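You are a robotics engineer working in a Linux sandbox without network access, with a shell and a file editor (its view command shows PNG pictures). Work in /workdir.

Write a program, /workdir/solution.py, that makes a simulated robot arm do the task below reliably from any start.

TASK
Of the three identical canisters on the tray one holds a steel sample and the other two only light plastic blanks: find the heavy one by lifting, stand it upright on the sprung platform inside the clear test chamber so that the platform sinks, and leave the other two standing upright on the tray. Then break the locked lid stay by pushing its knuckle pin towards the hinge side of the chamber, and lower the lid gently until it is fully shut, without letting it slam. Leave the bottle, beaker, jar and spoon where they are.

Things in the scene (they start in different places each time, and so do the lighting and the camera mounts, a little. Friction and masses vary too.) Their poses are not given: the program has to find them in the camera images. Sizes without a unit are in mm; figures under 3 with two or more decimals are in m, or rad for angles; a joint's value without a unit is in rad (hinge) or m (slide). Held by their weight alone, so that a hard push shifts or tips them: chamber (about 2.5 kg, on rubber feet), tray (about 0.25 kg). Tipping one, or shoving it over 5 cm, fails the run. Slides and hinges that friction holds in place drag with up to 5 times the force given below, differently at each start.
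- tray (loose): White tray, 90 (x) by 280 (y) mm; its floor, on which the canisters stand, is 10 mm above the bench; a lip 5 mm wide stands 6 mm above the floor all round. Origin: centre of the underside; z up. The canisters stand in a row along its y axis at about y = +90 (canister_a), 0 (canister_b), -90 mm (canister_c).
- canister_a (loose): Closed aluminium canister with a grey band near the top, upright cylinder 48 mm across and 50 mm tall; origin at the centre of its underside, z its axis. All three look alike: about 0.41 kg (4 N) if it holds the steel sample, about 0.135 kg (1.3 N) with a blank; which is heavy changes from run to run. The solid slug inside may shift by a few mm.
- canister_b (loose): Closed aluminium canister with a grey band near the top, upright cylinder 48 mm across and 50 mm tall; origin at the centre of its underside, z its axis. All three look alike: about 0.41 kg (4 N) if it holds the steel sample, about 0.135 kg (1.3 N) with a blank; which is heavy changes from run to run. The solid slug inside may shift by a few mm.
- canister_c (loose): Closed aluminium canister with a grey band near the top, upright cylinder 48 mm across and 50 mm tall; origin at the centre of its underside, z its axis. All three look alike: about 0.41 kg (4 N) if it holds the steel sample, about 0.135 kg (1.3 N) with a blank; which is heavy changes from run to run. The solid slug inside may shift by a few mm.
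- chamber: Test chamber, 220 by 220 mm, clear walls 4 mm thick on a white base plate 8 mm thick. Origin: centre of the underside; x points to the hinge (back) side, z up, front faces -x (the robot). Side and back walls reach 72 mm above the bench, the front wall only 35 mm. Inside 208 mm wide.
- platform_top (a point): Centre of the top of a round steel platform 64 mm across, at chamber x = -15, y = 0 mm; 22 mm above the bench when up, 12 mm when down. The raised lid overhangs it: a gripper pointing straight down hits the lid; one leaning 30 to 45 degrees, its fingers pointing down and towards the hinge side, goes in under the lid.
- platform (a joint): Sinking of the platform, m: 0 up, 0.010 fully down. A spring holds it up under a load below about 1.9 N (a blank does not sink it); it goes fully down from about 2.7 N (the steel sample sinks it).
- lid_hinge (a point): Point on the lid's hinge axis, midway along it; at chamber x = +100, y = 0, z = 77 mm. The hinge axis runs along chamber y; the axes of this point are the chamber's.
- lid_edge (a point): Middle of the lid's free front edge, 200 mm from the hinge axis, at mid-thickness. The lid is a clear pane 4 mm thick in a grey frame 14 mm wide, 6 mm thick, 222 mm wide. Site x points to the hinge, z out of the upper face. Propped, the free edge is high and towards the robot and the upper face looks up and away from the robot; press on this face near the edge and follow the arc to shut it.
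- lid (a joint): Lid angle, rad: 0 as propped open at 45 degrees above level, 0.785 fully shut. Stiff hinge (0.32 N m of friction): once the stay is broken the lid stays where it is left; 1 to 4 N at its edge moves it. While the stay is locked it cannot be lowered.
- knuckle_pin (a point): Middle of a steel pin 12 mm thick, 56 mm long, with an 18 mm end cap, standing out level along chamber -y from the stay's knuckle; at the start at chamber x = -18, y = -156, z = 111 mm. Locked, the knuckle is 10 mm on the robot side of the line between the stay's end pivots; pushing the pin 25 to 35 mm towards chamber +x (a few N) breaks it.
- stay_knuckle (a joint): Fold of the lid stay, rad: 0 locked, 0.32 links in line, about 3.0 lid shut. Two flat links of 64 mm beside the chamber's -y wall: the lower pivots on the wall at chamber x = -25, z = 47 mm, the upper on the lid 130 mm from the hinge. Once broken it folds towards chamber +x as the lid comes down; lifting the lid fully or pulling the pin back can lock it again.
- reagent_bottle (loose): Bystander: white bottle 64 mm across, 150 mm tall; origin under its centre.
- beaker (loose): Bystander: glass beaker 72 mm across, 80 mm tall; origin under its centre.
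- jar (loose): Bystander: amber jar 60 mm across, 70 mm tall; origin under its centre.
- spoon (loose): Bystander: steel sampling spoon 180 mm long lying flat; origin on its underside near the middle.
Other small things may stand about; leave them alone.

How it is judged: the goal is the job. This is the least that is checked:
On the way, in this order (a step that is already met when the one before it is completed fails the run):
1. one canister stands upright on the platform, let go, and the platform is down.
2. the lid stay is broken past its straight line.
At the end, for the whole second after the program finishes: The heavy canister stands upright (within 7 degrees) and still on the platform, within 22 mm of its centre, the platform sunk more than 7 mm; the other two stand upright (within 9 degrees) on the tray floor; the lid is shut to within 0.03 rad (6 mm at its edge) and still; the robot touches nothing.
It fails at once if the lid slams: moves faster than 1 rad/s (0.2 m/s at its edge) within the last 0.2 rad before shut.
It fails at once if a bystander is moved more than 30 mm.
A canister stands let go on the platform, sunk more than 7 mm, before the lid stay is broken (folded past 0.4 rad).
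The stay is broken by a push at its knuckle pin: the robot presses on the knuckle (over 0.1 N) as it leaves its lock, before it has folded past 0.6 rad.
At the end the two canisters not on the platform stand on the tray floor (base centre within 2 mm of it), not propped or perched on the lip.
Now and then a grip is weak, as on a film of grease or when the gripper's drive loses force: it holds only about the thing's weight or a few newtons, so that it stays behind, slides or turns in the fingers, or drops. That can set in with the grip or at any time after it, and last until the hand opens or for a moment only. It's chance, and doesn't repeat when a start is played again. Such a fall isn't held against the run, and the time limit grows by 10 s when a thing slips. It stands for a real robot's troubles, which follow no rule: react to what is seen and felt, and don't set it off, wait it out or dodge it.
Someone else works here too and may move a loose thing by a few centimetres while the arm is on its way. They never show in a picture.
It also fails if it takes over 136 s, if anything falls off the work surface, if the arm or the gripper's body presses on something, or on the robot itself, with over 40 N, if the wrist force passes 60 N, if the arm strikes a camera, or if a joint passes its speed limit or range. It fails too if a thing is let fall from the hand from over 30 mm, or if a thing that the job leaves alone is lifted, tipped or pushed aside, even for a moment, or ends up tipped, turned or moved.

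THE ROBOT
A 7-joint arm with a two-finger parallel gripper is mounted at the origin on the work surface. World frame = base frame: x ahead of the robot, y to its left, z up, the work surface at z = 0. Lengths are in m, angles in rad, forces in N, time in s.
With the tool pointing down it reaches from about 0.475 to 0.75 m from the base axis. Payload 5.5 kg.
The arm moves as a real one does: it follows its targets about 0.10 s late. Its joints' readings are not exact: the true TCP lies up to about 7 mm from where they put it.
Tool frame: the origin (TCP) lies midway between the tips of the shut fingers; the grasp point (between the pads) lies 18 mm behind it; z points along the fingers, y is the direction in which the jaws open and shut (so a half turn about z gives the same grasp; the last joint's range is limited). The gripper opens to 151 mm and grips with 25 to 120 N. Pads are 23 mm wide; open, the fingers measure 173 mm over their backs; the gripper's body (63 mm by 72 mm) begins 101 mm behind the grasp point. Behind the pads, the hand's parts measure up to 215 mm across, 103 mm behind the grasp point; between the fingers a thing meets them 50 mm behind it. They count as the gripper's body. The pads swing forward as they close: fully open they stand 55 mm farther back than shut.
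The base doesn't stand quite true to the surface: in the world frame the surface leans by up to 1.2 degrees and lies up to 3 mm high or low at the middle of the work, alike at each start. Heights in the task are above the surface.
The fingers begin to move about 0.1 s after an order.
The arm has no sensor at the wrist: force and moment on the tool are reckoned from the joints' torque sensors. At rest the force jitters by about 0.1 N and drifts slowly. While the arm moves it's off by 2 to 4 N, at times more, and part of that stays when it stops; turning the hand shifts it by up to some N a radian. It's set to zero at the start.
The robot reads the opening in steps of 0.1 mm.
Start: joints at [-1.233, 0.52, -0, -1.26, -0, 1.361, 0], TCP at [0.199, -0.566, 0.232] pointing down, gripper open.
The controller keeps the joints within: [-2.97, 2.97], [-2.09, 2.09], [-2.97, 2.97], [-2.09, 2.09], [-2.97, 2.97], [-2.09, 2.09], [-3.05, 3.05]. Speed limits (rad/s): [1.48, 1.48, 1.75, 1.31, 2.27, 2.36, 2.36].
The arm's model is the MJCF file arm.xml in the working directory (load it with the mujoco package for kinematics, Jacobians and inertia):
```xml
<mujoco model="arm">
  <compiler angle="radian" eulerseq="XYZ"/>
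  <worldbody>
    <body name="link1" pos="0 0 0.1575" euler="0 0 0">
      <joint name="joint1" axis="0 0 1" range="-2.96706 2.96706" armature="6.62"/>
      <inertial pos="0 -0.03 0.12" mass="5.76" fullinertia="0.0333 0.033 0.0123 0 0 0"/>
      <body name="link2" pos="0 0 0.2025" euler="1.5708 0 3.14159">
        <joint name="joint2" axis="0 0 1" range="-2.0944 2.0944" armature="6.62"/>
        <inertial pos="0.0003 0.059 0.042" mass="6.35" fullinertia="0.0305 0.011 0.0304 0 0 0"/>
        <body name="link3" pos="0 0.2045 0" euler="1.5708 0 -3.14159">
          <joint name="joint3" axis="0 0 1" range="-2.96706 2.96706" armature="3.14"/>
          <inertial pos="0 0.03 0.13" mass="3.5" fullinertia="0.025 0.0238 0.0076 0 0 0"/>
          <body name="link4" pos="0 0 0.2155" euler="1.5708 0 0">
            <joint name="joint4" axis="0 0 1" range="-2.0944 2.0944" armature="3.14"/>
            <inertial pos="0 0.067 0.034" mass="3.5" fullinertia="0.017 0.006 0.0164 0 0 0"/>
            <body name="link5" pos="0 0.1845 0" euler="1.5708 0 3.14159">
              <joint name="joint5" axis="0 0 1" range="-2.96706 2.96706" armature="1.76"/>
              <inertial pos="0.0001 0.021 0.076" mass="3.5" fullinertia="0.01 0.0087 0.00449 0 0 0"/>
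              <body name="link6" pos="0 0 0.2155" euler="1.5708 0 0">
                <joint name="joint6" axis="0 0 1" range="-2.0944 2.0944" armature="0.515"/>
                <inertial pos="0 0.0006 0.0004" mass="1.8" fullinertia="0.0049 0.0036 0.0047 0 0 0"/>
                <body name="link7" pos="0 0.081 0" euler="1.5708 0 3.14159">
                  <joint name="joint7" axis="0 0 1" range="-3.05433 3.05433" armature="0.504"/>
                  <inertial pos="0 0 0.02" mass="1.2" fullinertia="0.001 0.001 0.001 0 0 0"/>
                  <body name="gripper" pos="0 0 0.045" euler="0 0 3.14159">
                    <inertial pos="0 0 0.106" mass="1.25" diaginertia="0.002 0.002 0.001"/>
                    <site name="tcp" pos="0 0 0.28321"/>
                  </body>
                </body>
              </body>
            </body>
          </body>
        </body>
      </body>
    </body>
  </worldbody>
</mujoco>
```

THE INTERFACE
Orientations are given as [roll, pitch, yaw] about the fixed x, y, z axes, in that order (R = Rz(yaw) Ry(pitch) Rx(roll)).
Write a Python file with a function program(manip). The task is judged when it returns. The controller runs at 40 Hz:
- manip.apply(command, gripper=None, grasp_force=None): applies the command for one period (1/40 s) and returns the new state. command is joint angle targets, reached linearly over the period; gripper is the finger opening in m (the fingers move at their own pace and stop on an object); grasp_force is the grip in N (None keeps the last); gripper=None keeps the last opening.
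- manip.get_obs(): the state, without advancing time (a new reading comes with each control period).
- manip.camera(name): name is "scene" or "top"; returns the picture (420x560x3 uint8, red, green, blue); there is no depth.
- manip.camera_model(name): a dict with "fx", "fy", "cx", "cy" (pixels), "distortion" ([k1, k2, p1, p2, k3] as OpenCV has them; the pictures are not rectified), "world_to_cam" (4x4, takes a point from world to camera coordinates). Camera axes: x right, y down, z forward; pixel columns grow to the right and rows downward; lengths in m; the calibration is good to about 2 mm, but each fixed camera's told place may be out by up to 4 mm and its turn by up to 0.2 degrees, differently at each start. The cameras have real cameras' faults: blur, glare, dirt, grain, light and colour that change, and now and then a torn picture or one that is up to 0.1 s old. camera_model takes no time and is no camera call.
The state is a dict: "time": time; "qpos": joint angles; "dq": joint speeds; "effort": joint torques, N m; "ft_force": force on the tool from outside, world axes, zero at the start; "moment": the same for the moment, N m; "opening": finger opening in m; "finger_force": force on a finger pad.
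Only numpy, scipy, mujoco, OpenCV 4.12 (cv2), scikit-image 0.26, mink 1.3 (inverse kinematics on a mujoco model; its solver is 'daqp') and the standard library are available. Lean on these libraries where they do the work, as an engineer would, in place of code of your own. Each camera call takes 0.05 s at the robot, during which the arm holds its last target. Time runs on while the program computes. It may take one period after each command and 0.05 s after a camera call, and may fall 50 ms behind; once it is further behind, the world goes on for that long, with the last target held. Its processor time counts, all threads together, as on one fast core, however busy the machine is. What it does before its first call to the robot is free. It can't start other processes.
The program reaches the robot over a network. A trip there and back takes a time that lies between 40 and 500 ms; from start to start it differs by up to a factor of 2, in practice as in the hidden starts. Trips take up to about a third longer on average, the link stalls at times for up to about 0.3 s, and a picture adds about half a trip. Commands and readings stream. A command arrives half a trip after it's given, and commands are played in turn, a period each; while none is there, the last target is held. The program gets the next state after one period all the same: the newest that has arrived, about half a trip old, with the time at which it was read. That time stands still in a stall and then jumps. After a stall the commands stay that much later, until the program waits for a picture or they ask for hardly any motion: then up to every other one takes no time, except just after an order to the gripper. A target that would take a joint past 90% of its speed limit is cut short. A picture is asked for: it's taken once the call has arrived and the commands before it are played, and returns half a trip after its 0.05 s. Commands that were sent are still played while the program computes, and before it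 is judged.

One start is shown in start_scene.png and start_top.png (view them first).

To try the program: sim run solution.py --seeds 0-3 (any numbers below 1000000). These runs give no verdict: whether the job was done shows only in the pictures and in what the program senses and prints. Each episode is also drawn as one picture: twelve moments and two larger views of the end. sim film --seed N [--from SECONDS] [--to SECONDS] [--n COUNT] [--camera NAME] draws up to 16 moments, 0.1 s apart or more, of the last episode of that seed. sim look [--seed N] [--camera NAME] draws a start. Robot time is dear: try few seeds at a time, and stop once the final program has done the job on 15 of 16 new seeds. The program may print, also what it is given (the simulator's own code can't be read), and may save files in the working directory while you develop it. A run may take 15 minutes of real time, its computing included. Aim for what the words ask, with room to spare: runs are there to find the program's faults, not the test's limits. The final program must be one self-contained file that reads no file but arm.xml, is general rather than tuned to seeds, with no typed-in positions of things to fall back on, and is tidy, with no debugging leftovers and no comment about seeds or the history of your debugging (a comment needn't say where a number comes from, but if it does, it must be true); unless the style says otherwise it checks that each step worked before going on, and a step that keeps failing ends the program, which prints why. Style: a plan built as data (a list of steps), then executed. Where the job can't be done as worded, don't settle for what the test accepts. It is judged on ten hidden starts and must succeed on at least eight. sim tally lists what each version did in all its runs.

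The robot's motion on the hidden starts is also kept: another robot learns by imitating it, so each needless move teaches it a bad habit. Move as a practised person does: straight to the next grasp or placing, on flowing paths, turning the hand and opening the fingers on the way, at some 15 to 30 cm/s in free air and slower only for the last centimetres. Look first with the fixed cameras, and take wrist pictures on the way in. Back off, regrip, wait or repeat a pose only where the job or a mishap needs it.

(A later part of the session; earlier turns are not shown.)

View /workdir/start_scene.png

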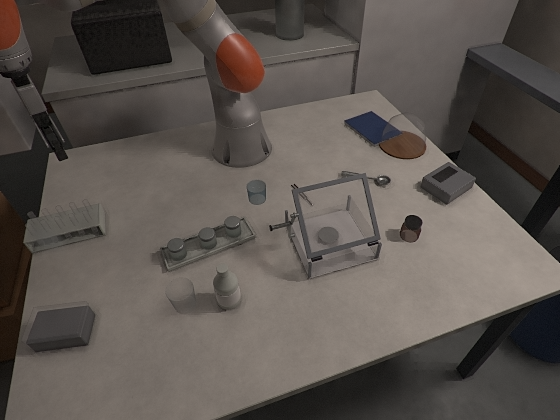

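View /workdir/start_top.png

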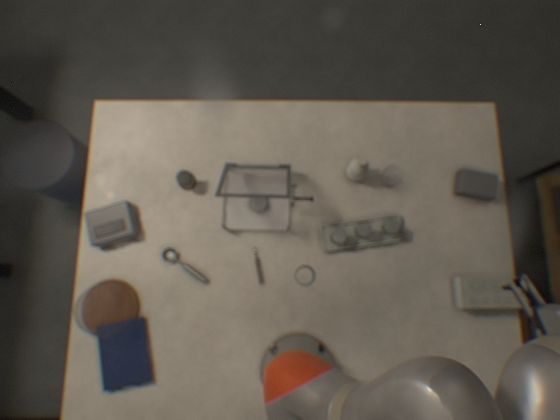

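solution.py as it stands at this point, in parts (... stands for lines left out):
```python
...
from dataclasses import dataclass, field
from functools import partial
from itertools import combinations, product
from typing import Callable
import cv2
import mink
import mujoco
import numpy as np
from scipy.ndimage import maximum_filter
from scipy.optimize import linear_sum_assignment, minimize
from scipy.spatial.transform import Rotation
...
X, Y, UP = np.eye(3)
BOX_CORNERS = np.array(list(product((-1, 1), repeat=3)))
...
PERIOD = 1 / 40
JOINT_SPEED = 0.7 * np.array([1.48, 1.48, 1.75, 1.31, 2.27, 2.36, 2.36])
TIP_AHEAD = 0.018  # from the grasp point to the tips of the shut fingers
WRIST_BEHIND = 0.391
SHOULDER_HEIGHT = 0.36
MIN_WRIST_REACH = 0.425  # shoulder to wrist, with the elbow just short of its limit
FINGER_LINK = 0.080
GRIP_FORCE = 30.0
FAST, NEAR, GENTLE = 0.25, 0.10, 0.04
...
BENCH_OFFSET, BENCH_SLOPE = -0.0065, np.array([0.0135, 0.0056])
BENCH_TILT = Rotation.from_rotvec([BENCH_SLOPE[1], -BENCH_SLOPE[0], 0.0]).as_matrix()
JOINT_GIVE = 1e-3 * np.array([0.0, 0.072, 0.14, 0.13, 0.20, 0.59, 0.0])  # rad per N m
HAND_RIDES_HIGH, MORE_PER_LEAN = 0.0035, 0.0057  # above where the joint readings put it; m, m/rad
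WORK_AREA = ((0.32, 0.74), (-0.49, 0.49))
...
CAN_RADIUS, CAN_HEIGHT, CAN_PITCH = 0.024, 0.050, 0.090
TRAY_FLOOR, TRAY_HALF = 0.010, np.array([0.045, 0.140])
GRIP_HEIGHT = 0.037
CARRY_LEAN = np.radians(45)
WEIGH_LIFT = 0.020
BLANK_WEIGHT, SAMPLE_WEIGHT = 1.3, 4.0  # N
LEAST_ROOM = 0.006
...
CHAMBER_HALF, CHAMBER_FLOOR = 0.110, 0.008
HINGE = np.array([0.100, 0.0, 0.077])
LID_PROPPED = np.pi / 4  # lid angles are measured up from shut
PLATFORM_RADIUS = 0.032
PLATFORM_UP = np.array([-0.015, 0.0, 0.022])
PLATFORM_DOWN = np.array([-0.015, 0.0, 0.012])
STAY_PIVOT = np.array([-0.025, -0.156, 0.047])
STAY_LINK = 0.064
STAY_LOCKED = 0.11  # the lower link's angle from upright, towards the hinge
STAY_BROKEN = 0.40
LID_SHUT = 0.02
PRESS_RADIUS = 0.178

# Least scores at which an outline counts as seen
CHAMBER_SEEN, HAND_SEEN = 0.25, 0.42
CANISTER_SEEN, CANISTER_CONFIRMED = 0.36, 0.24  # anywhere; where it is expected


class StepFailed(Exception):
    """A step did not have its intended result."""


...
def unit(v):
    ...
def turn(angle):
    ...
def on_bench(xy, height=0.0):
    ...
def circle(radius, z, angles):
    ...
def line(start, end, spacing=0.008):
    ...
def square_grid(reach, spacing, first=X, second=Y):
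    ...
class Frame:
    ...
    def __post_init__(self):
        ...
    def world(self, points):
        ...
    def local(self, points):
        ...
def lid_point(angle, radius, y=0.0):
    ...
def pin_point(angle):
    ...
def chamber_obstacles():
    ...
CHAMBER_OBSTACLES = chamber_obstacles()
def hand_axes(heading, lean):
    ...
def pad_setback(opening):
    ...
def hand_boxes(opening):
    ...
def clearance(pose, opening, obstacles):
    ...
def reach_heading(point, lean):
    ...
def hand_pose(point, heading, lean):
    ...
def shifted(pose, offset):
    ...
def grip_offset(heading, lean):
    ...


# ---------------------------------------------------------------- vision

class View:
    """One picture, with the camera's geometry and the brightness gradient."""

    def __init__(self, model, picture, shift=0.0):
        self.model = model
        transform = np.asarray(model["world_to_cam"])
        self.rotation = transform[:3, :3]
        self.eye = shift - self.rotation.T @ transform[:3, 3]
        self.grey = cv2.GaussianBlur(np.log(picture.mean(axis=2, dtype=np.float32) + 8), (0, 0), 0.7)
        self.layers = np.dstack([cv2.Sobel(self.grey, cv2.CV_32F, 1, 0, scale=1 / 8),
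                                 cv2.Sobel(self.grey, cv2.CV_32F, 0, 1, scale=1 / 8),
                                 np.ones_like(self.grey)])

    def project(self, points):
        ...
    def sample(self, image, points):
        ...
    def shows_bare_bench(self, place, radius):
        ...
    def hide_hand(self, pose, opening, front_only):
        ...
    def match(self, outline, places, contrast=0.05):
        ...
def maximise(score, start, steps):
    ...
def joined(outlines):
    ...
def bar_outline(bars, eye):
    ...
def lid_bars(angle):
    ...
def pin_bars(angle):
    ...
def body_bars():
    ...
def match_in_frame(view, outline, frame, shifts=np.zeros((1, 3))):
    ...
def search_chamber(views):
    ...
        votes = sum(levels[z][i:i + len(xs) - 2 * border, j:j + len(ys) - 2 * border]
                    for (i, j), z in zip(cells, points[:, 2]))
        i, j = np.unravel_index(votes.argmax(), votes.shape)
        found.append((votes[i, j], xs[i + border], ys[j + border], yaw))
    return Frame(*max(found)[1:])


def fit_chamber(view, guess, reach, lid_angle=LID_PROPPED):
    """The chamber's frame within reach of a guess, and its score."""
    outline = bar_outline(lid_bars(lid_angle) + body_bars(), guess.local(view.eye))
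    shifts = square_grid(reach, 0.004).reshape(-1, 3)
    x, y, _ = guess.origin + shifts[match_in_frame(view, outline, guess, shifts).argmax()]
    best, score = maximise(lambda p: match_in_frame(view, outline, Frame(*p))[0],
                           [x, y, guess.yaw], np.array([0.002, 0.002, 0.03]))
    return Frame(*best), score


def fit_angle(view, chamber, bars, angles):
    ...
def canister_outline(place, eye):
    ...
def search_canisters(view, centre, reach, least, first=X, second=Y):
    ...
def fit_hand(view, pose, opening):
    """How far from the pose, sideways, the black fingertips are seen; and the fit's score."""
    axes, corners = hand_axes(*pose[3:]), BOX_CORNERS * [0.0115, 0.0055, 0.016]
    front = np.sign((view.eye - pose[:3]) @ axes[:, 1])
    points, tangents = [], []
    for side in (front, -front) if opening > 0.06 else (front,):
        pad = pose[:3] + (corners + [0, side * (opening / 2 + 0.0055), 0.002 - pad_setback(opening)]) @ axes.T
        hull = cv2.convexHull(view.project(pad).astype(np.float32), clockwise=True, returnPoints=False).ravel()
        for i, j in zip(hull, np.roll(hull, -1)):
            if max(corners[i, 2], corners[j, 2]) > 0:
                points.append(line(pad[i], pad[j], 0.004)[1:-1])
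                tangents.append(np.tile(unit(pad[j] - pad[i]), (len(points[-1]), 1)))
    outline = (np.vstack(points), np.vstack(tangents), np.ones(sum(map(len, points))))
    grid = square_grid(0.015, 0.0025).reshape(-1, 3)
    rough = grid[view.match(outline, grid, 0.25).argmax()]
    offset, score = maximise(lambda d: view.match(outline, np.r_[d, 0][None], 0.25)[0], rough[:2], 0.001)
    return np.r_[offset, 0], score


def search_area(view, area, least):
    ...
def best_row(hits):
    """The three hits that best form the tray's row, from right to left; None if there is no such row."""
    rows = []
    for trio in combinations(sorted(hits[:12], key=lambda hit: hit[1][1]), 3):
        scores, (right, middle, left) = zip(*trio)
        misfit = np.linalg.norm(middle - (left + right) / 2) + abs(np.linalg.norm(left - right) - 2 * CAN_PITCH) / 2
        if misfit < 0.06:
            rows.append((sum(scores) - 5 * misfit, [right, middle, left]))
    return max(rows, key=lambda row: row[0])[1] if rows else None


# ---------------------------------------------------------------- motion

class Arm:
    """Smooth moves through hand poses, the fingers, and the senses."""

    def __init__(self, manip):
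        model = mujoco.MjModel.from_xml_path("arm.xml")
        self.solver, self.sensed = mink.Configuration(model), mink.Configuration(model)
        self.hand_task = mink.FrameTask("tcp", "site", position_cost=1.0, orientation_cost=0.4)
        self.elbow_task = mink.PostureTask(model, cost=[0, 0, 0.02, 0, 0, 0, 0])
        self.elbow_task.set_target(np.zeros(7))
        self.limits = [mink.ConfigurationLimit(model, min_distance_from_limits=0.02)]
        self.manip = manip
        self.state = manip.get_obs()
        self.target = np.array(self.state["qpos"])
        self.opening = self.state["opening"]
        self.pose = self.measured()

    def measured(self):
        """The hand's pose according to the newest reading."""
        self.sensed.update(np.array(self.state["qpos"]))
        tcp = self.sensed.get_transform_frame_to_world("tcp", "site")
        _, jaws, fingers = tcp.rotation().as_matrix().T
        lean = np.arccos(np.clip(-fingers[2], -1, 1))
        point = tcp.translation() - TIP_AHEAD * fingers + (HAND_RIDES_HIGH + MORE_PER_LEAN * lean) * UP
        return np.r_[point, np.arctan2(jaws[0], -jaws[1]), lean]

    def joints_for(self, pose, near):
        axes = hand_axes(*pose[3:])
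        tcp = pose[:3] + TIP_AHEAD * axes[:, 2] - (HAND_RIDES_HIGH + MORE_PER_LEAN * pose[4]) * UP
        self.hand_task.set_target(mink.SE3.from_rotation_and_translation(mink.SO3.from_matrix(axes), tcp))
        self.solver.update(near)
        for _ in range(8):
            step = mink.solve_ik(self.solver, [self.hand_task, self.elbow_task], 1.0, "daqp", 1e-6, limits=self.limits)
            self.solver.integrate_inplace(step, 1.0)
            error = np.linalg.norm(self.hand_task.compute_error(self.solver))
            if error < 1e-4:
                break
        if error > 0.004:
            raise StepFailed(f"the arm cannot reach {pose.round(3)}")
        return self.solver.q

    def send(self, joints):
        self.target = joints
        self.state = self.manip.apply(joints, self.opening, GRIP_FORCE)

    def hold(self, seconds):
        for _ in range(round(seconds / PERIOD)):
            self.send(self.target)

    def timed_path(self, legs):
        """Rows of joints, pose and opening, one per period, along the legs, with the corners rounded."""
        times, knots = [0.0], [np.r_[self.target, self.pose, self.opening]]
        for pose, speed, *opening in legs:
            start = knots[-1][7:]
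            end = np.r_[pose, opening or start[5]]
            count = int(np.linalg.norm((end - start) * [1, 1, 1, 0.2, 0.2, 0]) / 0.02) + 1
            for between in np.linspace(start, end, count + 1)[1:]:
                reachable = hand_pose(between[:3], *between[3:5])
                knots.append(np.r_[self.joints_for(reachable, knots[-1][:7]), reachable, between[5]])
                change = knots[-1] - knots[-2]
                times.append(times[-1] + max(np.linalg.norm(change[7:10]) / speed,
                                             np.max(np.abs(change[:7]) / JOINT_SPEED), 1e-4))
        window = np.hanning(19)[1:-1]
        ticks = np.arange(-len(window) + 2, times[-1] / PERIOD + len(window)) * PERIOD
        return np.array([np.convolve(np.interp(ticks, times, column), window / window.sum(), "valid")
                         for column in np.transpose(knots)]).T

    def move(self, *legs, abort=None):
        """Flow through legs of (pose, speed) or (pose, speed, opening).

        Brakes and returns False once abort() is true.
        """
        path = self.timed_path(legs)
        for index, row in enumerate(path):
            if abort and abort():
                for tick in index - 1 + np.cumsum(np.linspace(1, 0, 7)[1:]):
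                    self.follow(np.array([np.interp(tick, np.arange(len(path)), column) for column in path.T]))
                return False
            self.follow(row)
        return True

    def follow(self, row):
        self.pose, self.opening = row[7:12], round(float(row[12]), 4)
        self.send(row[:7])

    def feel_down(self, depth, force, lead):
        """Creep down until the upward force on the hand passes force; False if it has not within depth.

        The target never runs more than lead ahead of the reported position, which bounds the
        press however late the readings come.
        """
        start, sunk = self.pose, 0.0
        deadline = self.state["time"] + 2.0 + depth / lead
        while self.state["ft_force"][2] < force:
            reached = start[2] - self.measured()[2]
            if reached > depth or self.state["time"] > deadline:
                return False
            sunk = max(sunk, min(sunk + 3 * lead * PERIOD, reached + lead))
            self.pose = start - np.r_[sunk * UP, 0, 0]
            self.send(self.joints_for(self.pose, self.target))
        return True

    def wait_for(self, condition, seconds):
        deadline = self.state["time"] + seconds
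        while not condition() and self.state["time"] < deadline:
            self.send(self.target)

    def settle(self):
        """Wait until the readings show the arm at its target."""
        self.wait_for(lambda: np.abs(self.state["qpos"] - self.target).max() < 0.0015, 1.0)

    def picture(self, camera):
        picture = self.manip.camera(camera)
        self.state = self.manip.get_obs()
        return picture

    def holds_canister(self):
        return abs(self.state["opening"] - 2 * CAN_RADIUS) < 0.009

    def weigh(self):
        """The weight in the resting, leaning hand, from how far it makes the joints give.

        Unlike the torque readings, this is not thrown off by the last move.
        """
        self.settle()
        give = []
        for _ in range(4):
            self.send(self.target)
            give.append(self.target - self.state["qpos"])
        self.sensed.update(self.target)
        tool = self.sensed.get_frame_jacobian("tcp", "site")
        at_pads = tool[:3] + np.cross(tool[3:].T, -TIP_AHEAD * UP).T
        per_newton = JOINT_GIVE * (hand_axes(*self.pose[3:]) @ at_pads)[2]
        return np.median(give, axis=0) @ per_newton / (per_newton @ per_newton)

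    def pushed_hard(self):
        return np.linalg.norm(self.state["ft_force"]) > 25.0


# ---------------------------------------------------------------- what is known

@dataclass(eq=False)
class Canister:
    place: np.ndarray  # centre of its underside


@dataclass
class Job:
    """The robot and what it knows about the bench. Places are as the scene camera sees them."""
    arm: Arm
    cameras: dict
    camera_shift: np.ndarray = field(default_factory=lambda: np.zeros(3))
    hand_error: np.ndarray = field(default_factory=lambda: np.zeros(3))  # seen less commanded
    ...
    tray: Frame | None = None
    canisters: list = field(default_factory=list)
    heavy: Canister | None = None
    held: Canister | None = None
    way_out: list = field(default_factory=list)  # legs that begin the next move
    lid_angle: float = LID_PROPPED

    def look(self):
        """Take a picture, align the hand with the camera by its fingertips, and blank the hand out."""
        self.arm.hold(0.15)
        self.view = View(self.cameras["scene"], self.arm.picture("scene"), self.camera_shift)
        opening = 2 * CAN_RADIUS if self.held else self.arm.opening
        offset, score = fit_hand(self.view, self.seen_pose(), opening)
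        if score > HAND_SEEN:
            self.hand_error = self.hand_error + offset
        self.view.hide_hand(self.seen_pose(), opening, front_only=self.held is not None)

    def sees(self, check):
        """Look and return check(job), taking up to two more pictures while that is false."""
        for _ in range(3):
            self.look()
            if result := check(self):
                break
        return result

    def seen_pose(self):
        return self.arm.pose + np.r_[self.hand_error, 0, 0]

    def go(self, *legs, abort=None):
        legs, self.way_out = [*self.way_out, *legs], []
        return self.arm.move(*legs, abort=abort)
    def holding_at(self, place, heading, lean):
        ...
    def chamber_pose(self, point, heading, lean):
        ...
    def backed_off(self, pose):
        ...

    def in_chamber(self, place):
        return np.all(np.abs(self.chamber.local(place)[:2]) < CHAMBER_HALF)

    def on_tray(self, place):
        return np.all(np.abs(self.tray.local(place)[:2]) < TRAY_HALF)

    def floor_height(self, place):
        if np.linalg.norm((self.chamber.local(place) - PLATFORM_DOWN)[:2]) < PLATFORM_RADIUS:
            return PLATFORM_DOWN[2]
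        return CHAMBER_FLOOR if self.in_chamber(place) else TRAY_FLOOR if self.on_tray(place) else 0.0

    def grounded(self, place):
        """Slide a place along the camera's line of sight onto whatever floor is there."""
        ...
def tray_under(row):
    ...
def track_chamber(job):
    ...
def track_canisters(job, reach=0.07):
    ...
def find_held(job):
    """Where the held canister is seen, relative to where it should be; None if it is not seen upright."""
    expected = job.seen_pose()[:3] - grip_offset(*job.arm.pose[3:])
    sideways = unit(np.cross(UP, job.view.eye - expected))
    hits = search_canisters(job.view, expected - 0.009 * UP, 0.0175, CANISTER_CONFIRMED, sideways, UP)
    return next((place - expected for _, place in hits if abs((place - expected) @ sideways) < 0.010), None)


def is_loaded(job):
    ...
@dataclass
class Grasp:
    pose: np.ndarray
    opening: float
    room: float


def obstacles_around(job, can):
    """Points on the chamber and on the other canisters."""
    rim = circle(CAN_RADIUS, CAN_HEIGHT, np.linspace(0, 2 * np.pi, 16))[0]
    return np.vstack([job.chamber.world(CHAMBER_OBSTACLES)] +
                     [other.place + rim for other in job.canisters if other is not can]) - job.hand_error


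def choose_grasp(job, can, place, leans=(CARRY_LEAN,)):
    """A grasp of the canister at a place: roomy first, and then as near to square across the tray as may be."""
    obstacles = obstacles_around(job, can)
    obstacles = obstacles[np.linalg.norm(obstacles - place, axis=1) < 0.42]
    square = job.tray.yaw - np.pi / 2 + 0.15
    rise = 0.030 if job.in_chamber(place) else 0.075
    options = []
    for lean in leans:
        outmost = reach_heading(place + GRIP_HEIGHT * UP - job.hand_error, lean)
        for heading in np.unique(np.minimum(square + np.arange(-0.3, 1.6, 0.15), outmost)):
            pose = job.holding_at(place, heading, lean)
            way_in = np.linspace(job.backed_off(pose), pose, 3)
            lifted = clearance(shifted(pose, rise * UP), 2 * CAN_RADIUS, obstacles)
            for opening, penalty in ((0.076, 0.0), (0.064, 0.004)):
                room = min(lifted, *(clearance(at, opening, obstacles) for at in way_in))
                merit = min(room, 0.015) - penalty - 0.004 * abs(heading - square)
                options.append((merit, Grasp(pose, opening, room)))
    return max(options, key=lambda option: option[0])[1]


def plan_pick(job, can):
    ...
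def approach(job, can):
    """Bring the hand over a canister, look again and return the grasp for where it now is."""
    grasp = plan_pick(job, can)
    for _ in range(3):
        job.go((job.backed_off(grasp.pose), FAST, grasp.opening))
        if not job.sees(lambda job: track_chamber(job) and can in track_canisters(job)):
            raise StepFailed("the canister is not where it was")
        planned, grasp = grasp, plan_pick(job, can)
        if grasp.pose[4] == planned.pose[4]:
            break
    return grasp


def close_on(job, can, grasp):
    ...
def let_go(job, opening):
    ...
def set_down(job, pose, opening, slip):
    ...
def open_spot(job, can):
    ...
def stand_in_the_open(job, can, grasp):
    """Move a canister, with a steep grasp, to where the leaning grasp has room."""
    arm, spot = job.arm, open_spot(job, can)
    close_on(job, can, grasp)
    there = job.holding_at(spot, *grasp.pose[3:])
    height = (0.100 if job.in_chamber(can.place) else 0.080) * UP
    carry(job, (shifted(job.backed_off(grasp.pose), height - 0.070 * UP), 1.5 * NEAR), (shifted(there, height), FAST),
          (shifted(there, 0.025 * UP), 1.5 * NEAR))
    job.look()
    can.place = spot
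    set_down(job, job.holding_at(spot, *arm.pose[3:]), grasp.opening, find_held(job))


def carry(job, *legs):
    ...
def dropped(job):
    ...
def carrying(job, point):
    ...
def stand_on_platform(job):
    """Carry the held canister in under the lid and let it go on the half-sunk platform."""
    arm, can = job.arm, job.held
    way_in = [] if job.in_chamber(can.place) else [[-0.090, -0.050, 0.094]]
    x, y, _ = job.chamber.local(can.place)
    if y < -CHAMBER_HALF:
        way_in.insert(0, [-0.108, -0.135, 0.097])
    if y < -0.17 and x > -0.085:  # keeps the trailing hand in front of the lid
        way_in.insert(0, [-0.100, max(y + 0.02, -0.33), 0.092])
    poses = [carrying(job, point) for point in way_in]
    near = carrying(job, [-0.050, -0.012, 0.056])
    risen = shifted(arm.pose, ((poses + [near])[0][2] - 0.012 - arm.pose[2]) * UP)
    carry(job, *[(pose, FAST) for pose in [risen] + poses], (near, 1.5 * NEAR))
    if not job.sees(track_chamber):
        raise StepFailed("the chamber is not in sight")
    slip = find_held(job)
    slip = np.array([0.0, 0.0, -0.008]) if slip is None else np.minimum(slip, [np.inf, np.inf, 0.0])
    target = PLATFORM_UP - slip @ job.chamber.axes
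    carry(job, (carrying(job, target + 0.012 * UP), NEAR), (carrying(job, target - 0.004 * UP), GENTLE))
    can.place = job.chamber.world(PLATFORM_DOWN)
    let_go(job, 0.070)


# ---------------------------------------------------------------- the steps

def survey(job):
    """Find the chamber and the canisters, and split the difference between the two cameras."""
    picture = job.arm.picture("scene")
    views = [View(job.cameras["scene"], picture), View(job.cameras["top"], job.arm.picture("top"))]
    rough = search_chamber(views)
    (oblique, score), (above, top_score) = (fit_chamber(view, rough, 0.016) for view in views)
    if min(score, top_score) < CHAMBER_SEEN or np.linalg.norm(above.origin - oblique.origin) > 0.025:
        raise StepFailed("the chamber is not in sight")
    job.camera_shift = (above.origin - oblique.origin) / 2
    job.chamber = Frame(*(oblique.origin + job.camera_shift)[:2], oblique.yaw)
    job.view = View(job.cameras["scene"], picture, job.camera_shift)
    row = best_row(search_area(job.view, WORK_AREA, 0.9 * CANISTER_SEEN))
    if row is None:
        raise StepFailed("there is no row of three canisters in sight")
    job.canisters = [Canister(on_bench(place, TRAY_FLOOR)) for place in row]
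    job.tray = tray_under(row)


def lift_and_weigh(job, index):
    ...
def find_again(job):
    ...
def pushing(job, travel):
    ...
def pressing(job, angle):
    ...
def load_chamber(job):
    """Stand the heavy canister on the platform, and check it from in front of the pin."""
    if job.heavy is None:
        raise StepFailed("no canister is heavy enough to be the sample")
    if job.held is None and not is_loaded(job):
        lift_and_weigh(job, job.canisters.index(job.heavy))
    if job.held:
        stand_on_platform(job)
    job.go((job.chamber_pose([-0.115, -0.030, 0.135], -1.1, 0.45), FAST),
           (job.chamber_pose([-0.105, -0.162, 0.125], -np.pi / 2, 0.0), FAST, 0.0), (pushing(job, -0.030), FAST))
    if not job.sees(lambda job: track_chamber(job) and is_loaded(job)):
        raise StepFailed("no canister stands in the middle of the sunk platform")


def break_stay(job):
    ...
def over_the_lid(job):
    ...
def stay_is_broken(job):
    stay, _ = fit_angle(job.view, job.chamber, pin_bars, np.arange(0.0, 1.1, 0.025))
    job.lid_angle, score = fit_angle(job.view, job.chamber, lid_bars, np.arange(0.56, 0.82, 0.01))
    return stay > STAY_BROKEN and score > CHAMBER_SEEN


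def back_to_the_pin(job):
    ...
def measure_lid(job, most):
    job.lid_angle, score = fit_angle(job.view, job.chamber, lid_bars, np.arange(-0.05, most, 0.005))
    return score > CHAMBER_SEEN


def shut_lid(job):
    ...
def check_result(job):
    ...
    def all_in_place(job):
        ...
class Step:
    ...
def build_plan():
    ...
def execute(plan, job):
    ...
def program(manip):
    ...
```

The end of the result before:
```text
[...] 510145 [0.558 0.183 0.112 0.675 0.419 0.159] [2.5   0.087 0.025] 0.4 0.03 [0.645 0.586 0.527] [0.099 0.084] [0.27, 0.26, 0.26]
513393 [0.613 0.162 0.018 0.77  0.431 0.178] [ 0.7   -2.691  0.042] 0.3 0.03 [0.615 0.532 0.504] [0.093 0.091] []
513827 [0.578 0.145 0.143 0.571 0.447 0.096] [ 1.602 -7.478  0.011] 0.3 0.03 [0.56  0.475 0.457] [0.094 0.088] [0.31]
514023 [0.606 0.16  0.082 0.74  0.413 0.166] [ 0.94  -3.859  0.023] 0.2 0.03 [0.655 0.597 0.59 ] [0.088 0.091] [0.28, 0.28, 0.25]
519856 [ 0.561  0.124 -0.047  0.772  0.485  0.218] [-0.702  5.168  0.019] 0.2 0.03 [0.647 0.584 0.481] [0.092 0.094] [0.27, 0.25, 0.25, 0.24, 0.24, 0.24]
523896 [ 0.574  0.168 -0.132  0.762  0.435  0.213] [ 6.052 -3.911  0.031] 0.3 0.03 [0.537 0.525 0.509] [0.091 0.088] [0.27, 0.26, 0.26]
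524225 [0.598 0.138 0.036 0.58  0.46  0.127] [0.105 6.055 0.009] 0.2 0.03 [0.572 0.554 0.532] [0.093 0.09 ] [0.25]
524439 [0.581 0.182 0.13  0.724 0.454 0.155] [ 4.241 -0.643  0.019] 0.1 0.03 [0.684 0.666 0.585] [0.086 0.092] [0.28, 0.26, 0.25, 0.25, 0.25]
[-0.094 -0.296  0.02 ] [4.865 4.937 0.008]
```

```bash
cd /workdir; python - <<'E'
s=open("solution.py").read()
def rep(a,b):
    global s
    assert a in s,a
    s=s.replace(a,b)
a=s.index("def survey("); b=s.index("    row = best_row(search_area(job.view")
s=s[:a]+'''def survey(job):
    """Find the chamber and the row of canisters."""
    job.view, from_above = job.picture("scene"), job.picture("top")
    job.chamber, score = fit_chamber(job.view, search_chamber([job.view, from_above]), 0.02, LID_PROPPED)
    if score < CHAMBER_SEEN:
        raise StepFailed("the chamber is not in sight")
'''+s[b:]
rep("reach, lid_angle=LID_PROPPED):","reach, lid_angle):")
rep("    camera_shift: np.ndarray = field(default_factory=lambda: np.zeros(3))\n","")
rep("def __init__(self, model, picture, shift=0.0):","def __init__(self, model, picture):"); rep("self.eye = shift - self","self.eye = -self")
rep("square_grid(0.015, 0.0025)","square_grid(0.02, 0.0025)")
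a=s.index("    def look(self):"); b=s.index("    def seen_pose")
s=s[:a]+'''    def picture(self, camera):
        return View(self.cameras[camera], self.arm.picture(camera))

    def look(self, align=False):
        """Take a picture and blank the hand out of it; first align hand and camera if the fingertips show well."""
        self.arm.hold(0.15)
        self.view = self.picture("scene")
        opening = 2 * CAN_RADIUS if self.held else self.arm.opening
        if align:
            offset, score = fit_hand(self.view, self.seen_pose(), opening)
            if score > HAND_SEEN:
                self.hand_error = self.hand_error + offset
        self.view.hide_hand(self.seen_pose(), opening, front_only=self.held is not None)

    def sees(self, check, align=False):
        """Whether check(job) holds for one of up to three new pictures."""
        for _ in range(3):
            self.look(align)
            if check(self):
                return True
        return False

'''+s[b:]
rep("can in track_canisters(job)):","can in track_canisters(job),\n                        align=not job.in_chamber(can.place)):")
rep("track_chamber(job) and is_loaded(job)):","track_chamber(job) and is_loaded(job), align=True):")
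rep('''1.5 * NEAR))
    if not job.sees(track_chamber):
        raise StepFailed("the chamber is not in sight")


def measure''','''1.5 * NEAR))
    if not job.sees(track_chamber, align=True):
        raise StepFailed("the chamber is not in sight")


def measure''')
rep("CHAMBER_SEEN, HAND_SEEN = 0.25, 0.42\nCANISTER_SEEN, CANISTER_CONFIRMED = 0.36, 0.24  # anywhere; where it is expected",
    "CHAMBER_SEEN, LID_SEEN, HAND_SEEN = 0.30, 0.20, 0.42\nCANISTER_SEEN, CANISTER_CONFIRMED, CANISTER_HELD = 0.36, 0.22, 0.18  # anywhere, where expected, in the fingers")
rep("0.0175, CANISTER_CONFIRMED","0.0175, CANISTER_HELD")
rep("and score > CHAMBER_SEEN\n","and score > LID_SEEN\n"); rep("most, 0.005))\n    return score > CHAMBER_SEEN","most, 0.005))\n    return score > LID_SEEN")
rep('''def obstacles_around(job, can):''','''def obstacles_around(job, can, place):''')
rep('''    return np.vstack([job.chamber.world(CHAMBER_OBSTACLES)] +
                     [other.place + rim for other in job.canisters if other is not can]) - job.hand_error''','''    parts = [job.chamber.world(CHAMBER_OBSTACLES)] + [other.place + rim for other in job.canisters if other is not can]
    if not job.on_platform(place):
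        parts.append(job.chamber.world(PLATFORM_UP + circle(PLATFORM_RADIUS, 0.0, np.linspace(0, 2 * np.pi, 24))[0]))
    points = np.vstack(parts)
    return points[np.linalg.norm(points - place, axis=1) < 0.42] - job.hand_error''')
rep('"""Points on the chamber and on the other canisters."""','"""Points on the chamber and on the other canisters, near a canister at a place."""')
rep('''    obstacles = obstacles_around(job, can)
    obstacles = obstacles[np.linalg.norm(obstacles - place, axis=1) < 0.42]
''','''    obstacles = obstacles_around(job, can, place)
''')
rep('''    def floor_height(self, place):
        if np.linalg.norm((self.chamber.local(place) - PLATFORM_DOWN)[:2]) < PLATFORM_RADIUS:''','''    def on_platform(self, place):
        return np.linalg.norm((self.chamber.local(place) - PLATFORM_DOWN)[:2]) < PLATFORM_RADIUS

    def floor_height(self, place):
        if self.on_platform(place):''')
rep("(shifted(there, 0.025 * UP), 1.5 * NEAR))","(shifted(there, 0.015 * UP), 1.5 * NEAR))")
open("solution.py","w").write(s)
E
cat > t12.py <<'E'
from solution import *; import glob,pickle,time
np.set_printoptions(precision=3,suppress=True,linewidth=200)
for k,i in (("293812",-1),("293812",-2),("382170",7),("285680",-1),("342362",4),("342362",-1),("308562",-1),("308562",-2),("308562",-3)):
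    L,pics,cm=pickle.load(open(glob.glob("old2/*"+k+"*")[0],"rb")); vs=[View(cm[n],pics[j][3]) for j,n in enumerate(("scene","top"))]
    c,_=fit_chamber(vs[0],search_chamber(vs),.02,LID_PROPPED); v=View(cm["scene"],pics[i][3]); v.hide_hand(pics[i][4],.048 if i==-1 and k=="342362" else 0,False)
    if k=="308562": print(fit_angle(v,c,lid_bars,np.arange(-.05,.82,.005)),fit_angle(v,c,pin_bars,np.arange(0,1.1,.025))); continue
    c,s=fit_chamber(v,c,.052,LID_PROPPED); print(k,round(s,2),[(round(float(s),2),c.local(p)) for s,p in search_area(v,((.38,.66),(-.05,.23)),.2)])
E
python t12.py
```

```text
293812 0.62 [(0.3, array([-0.072, -0.019,  0.011])), (0.24, array([ 0.015, -0.026,  0.01 ])), (0.21, array([-0.013, -0.097,  0.01 ])), (0.2, array([-0.139,  0.094,  0.01 ]))]
293812 0.62 [(0.3, array([-0.07 , -0.022,  0.011])), (0.23, array([ 0.015, -0.027,  0.01 ])), (0.2, array([-0.012, -0.097,  0.01 ]))]
382170 0.77 [(0.45, array([-0.081, -0.019,  0.009])), (0.28, array([ 0.062, -0.075,  0.009])), (0.27, array([-0.087, -0.093,  0.009])), (0.27, array([ 0.016, -0.023,  0.01 ])), (0.21, array([-0.152, -0.035,  0.01 ]))]
285680 0.62 [(0.26, array([ 0.06 , -0.076,  0.009])), (0.25, array([ 0.008, -0.007,  0.01 ])), (0.25, array([-0.041, -0.047,  0.011]))]
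342362 0.51 [(0.49, array([-0.13 , -0.118,  0.01 ])), (0.28, array([-0.08 , -0.146,  0.011])), (0.24, array([ 0.009, -0.03 ,  0.01 ])), (0.24, array([-0.029, -0.151,  0.01 ]))]
342362 0.5 [(0.33, array([-0.088,  0.004,  0.009])), (0.21, array([-0.079, -0.147,  0.011])), (0.21, array([-0.177,  0.057,  0.01 ])), (0.21, array([-0.026, -0.153,  0.01 ])), (0.2, array([ 0.011, -0.031,  0.01 ]))]
(np.float64(-0.005425232057433129), np.float64(0.6195488018853711)) (np.float64(1.017542366288875), np.float64(0.18174899446582854))
(np.float64(0.06443247694070306), np.float64(0.6263552827931826)) (np.float64(1.074999994223335), np.float64(0.2885170753535761))
(np.float64(0.6942622943884234), np.float64(0.535996245294657)) (np.float64(0.7000000000000001), np.float64(0.5626360013955536))
```

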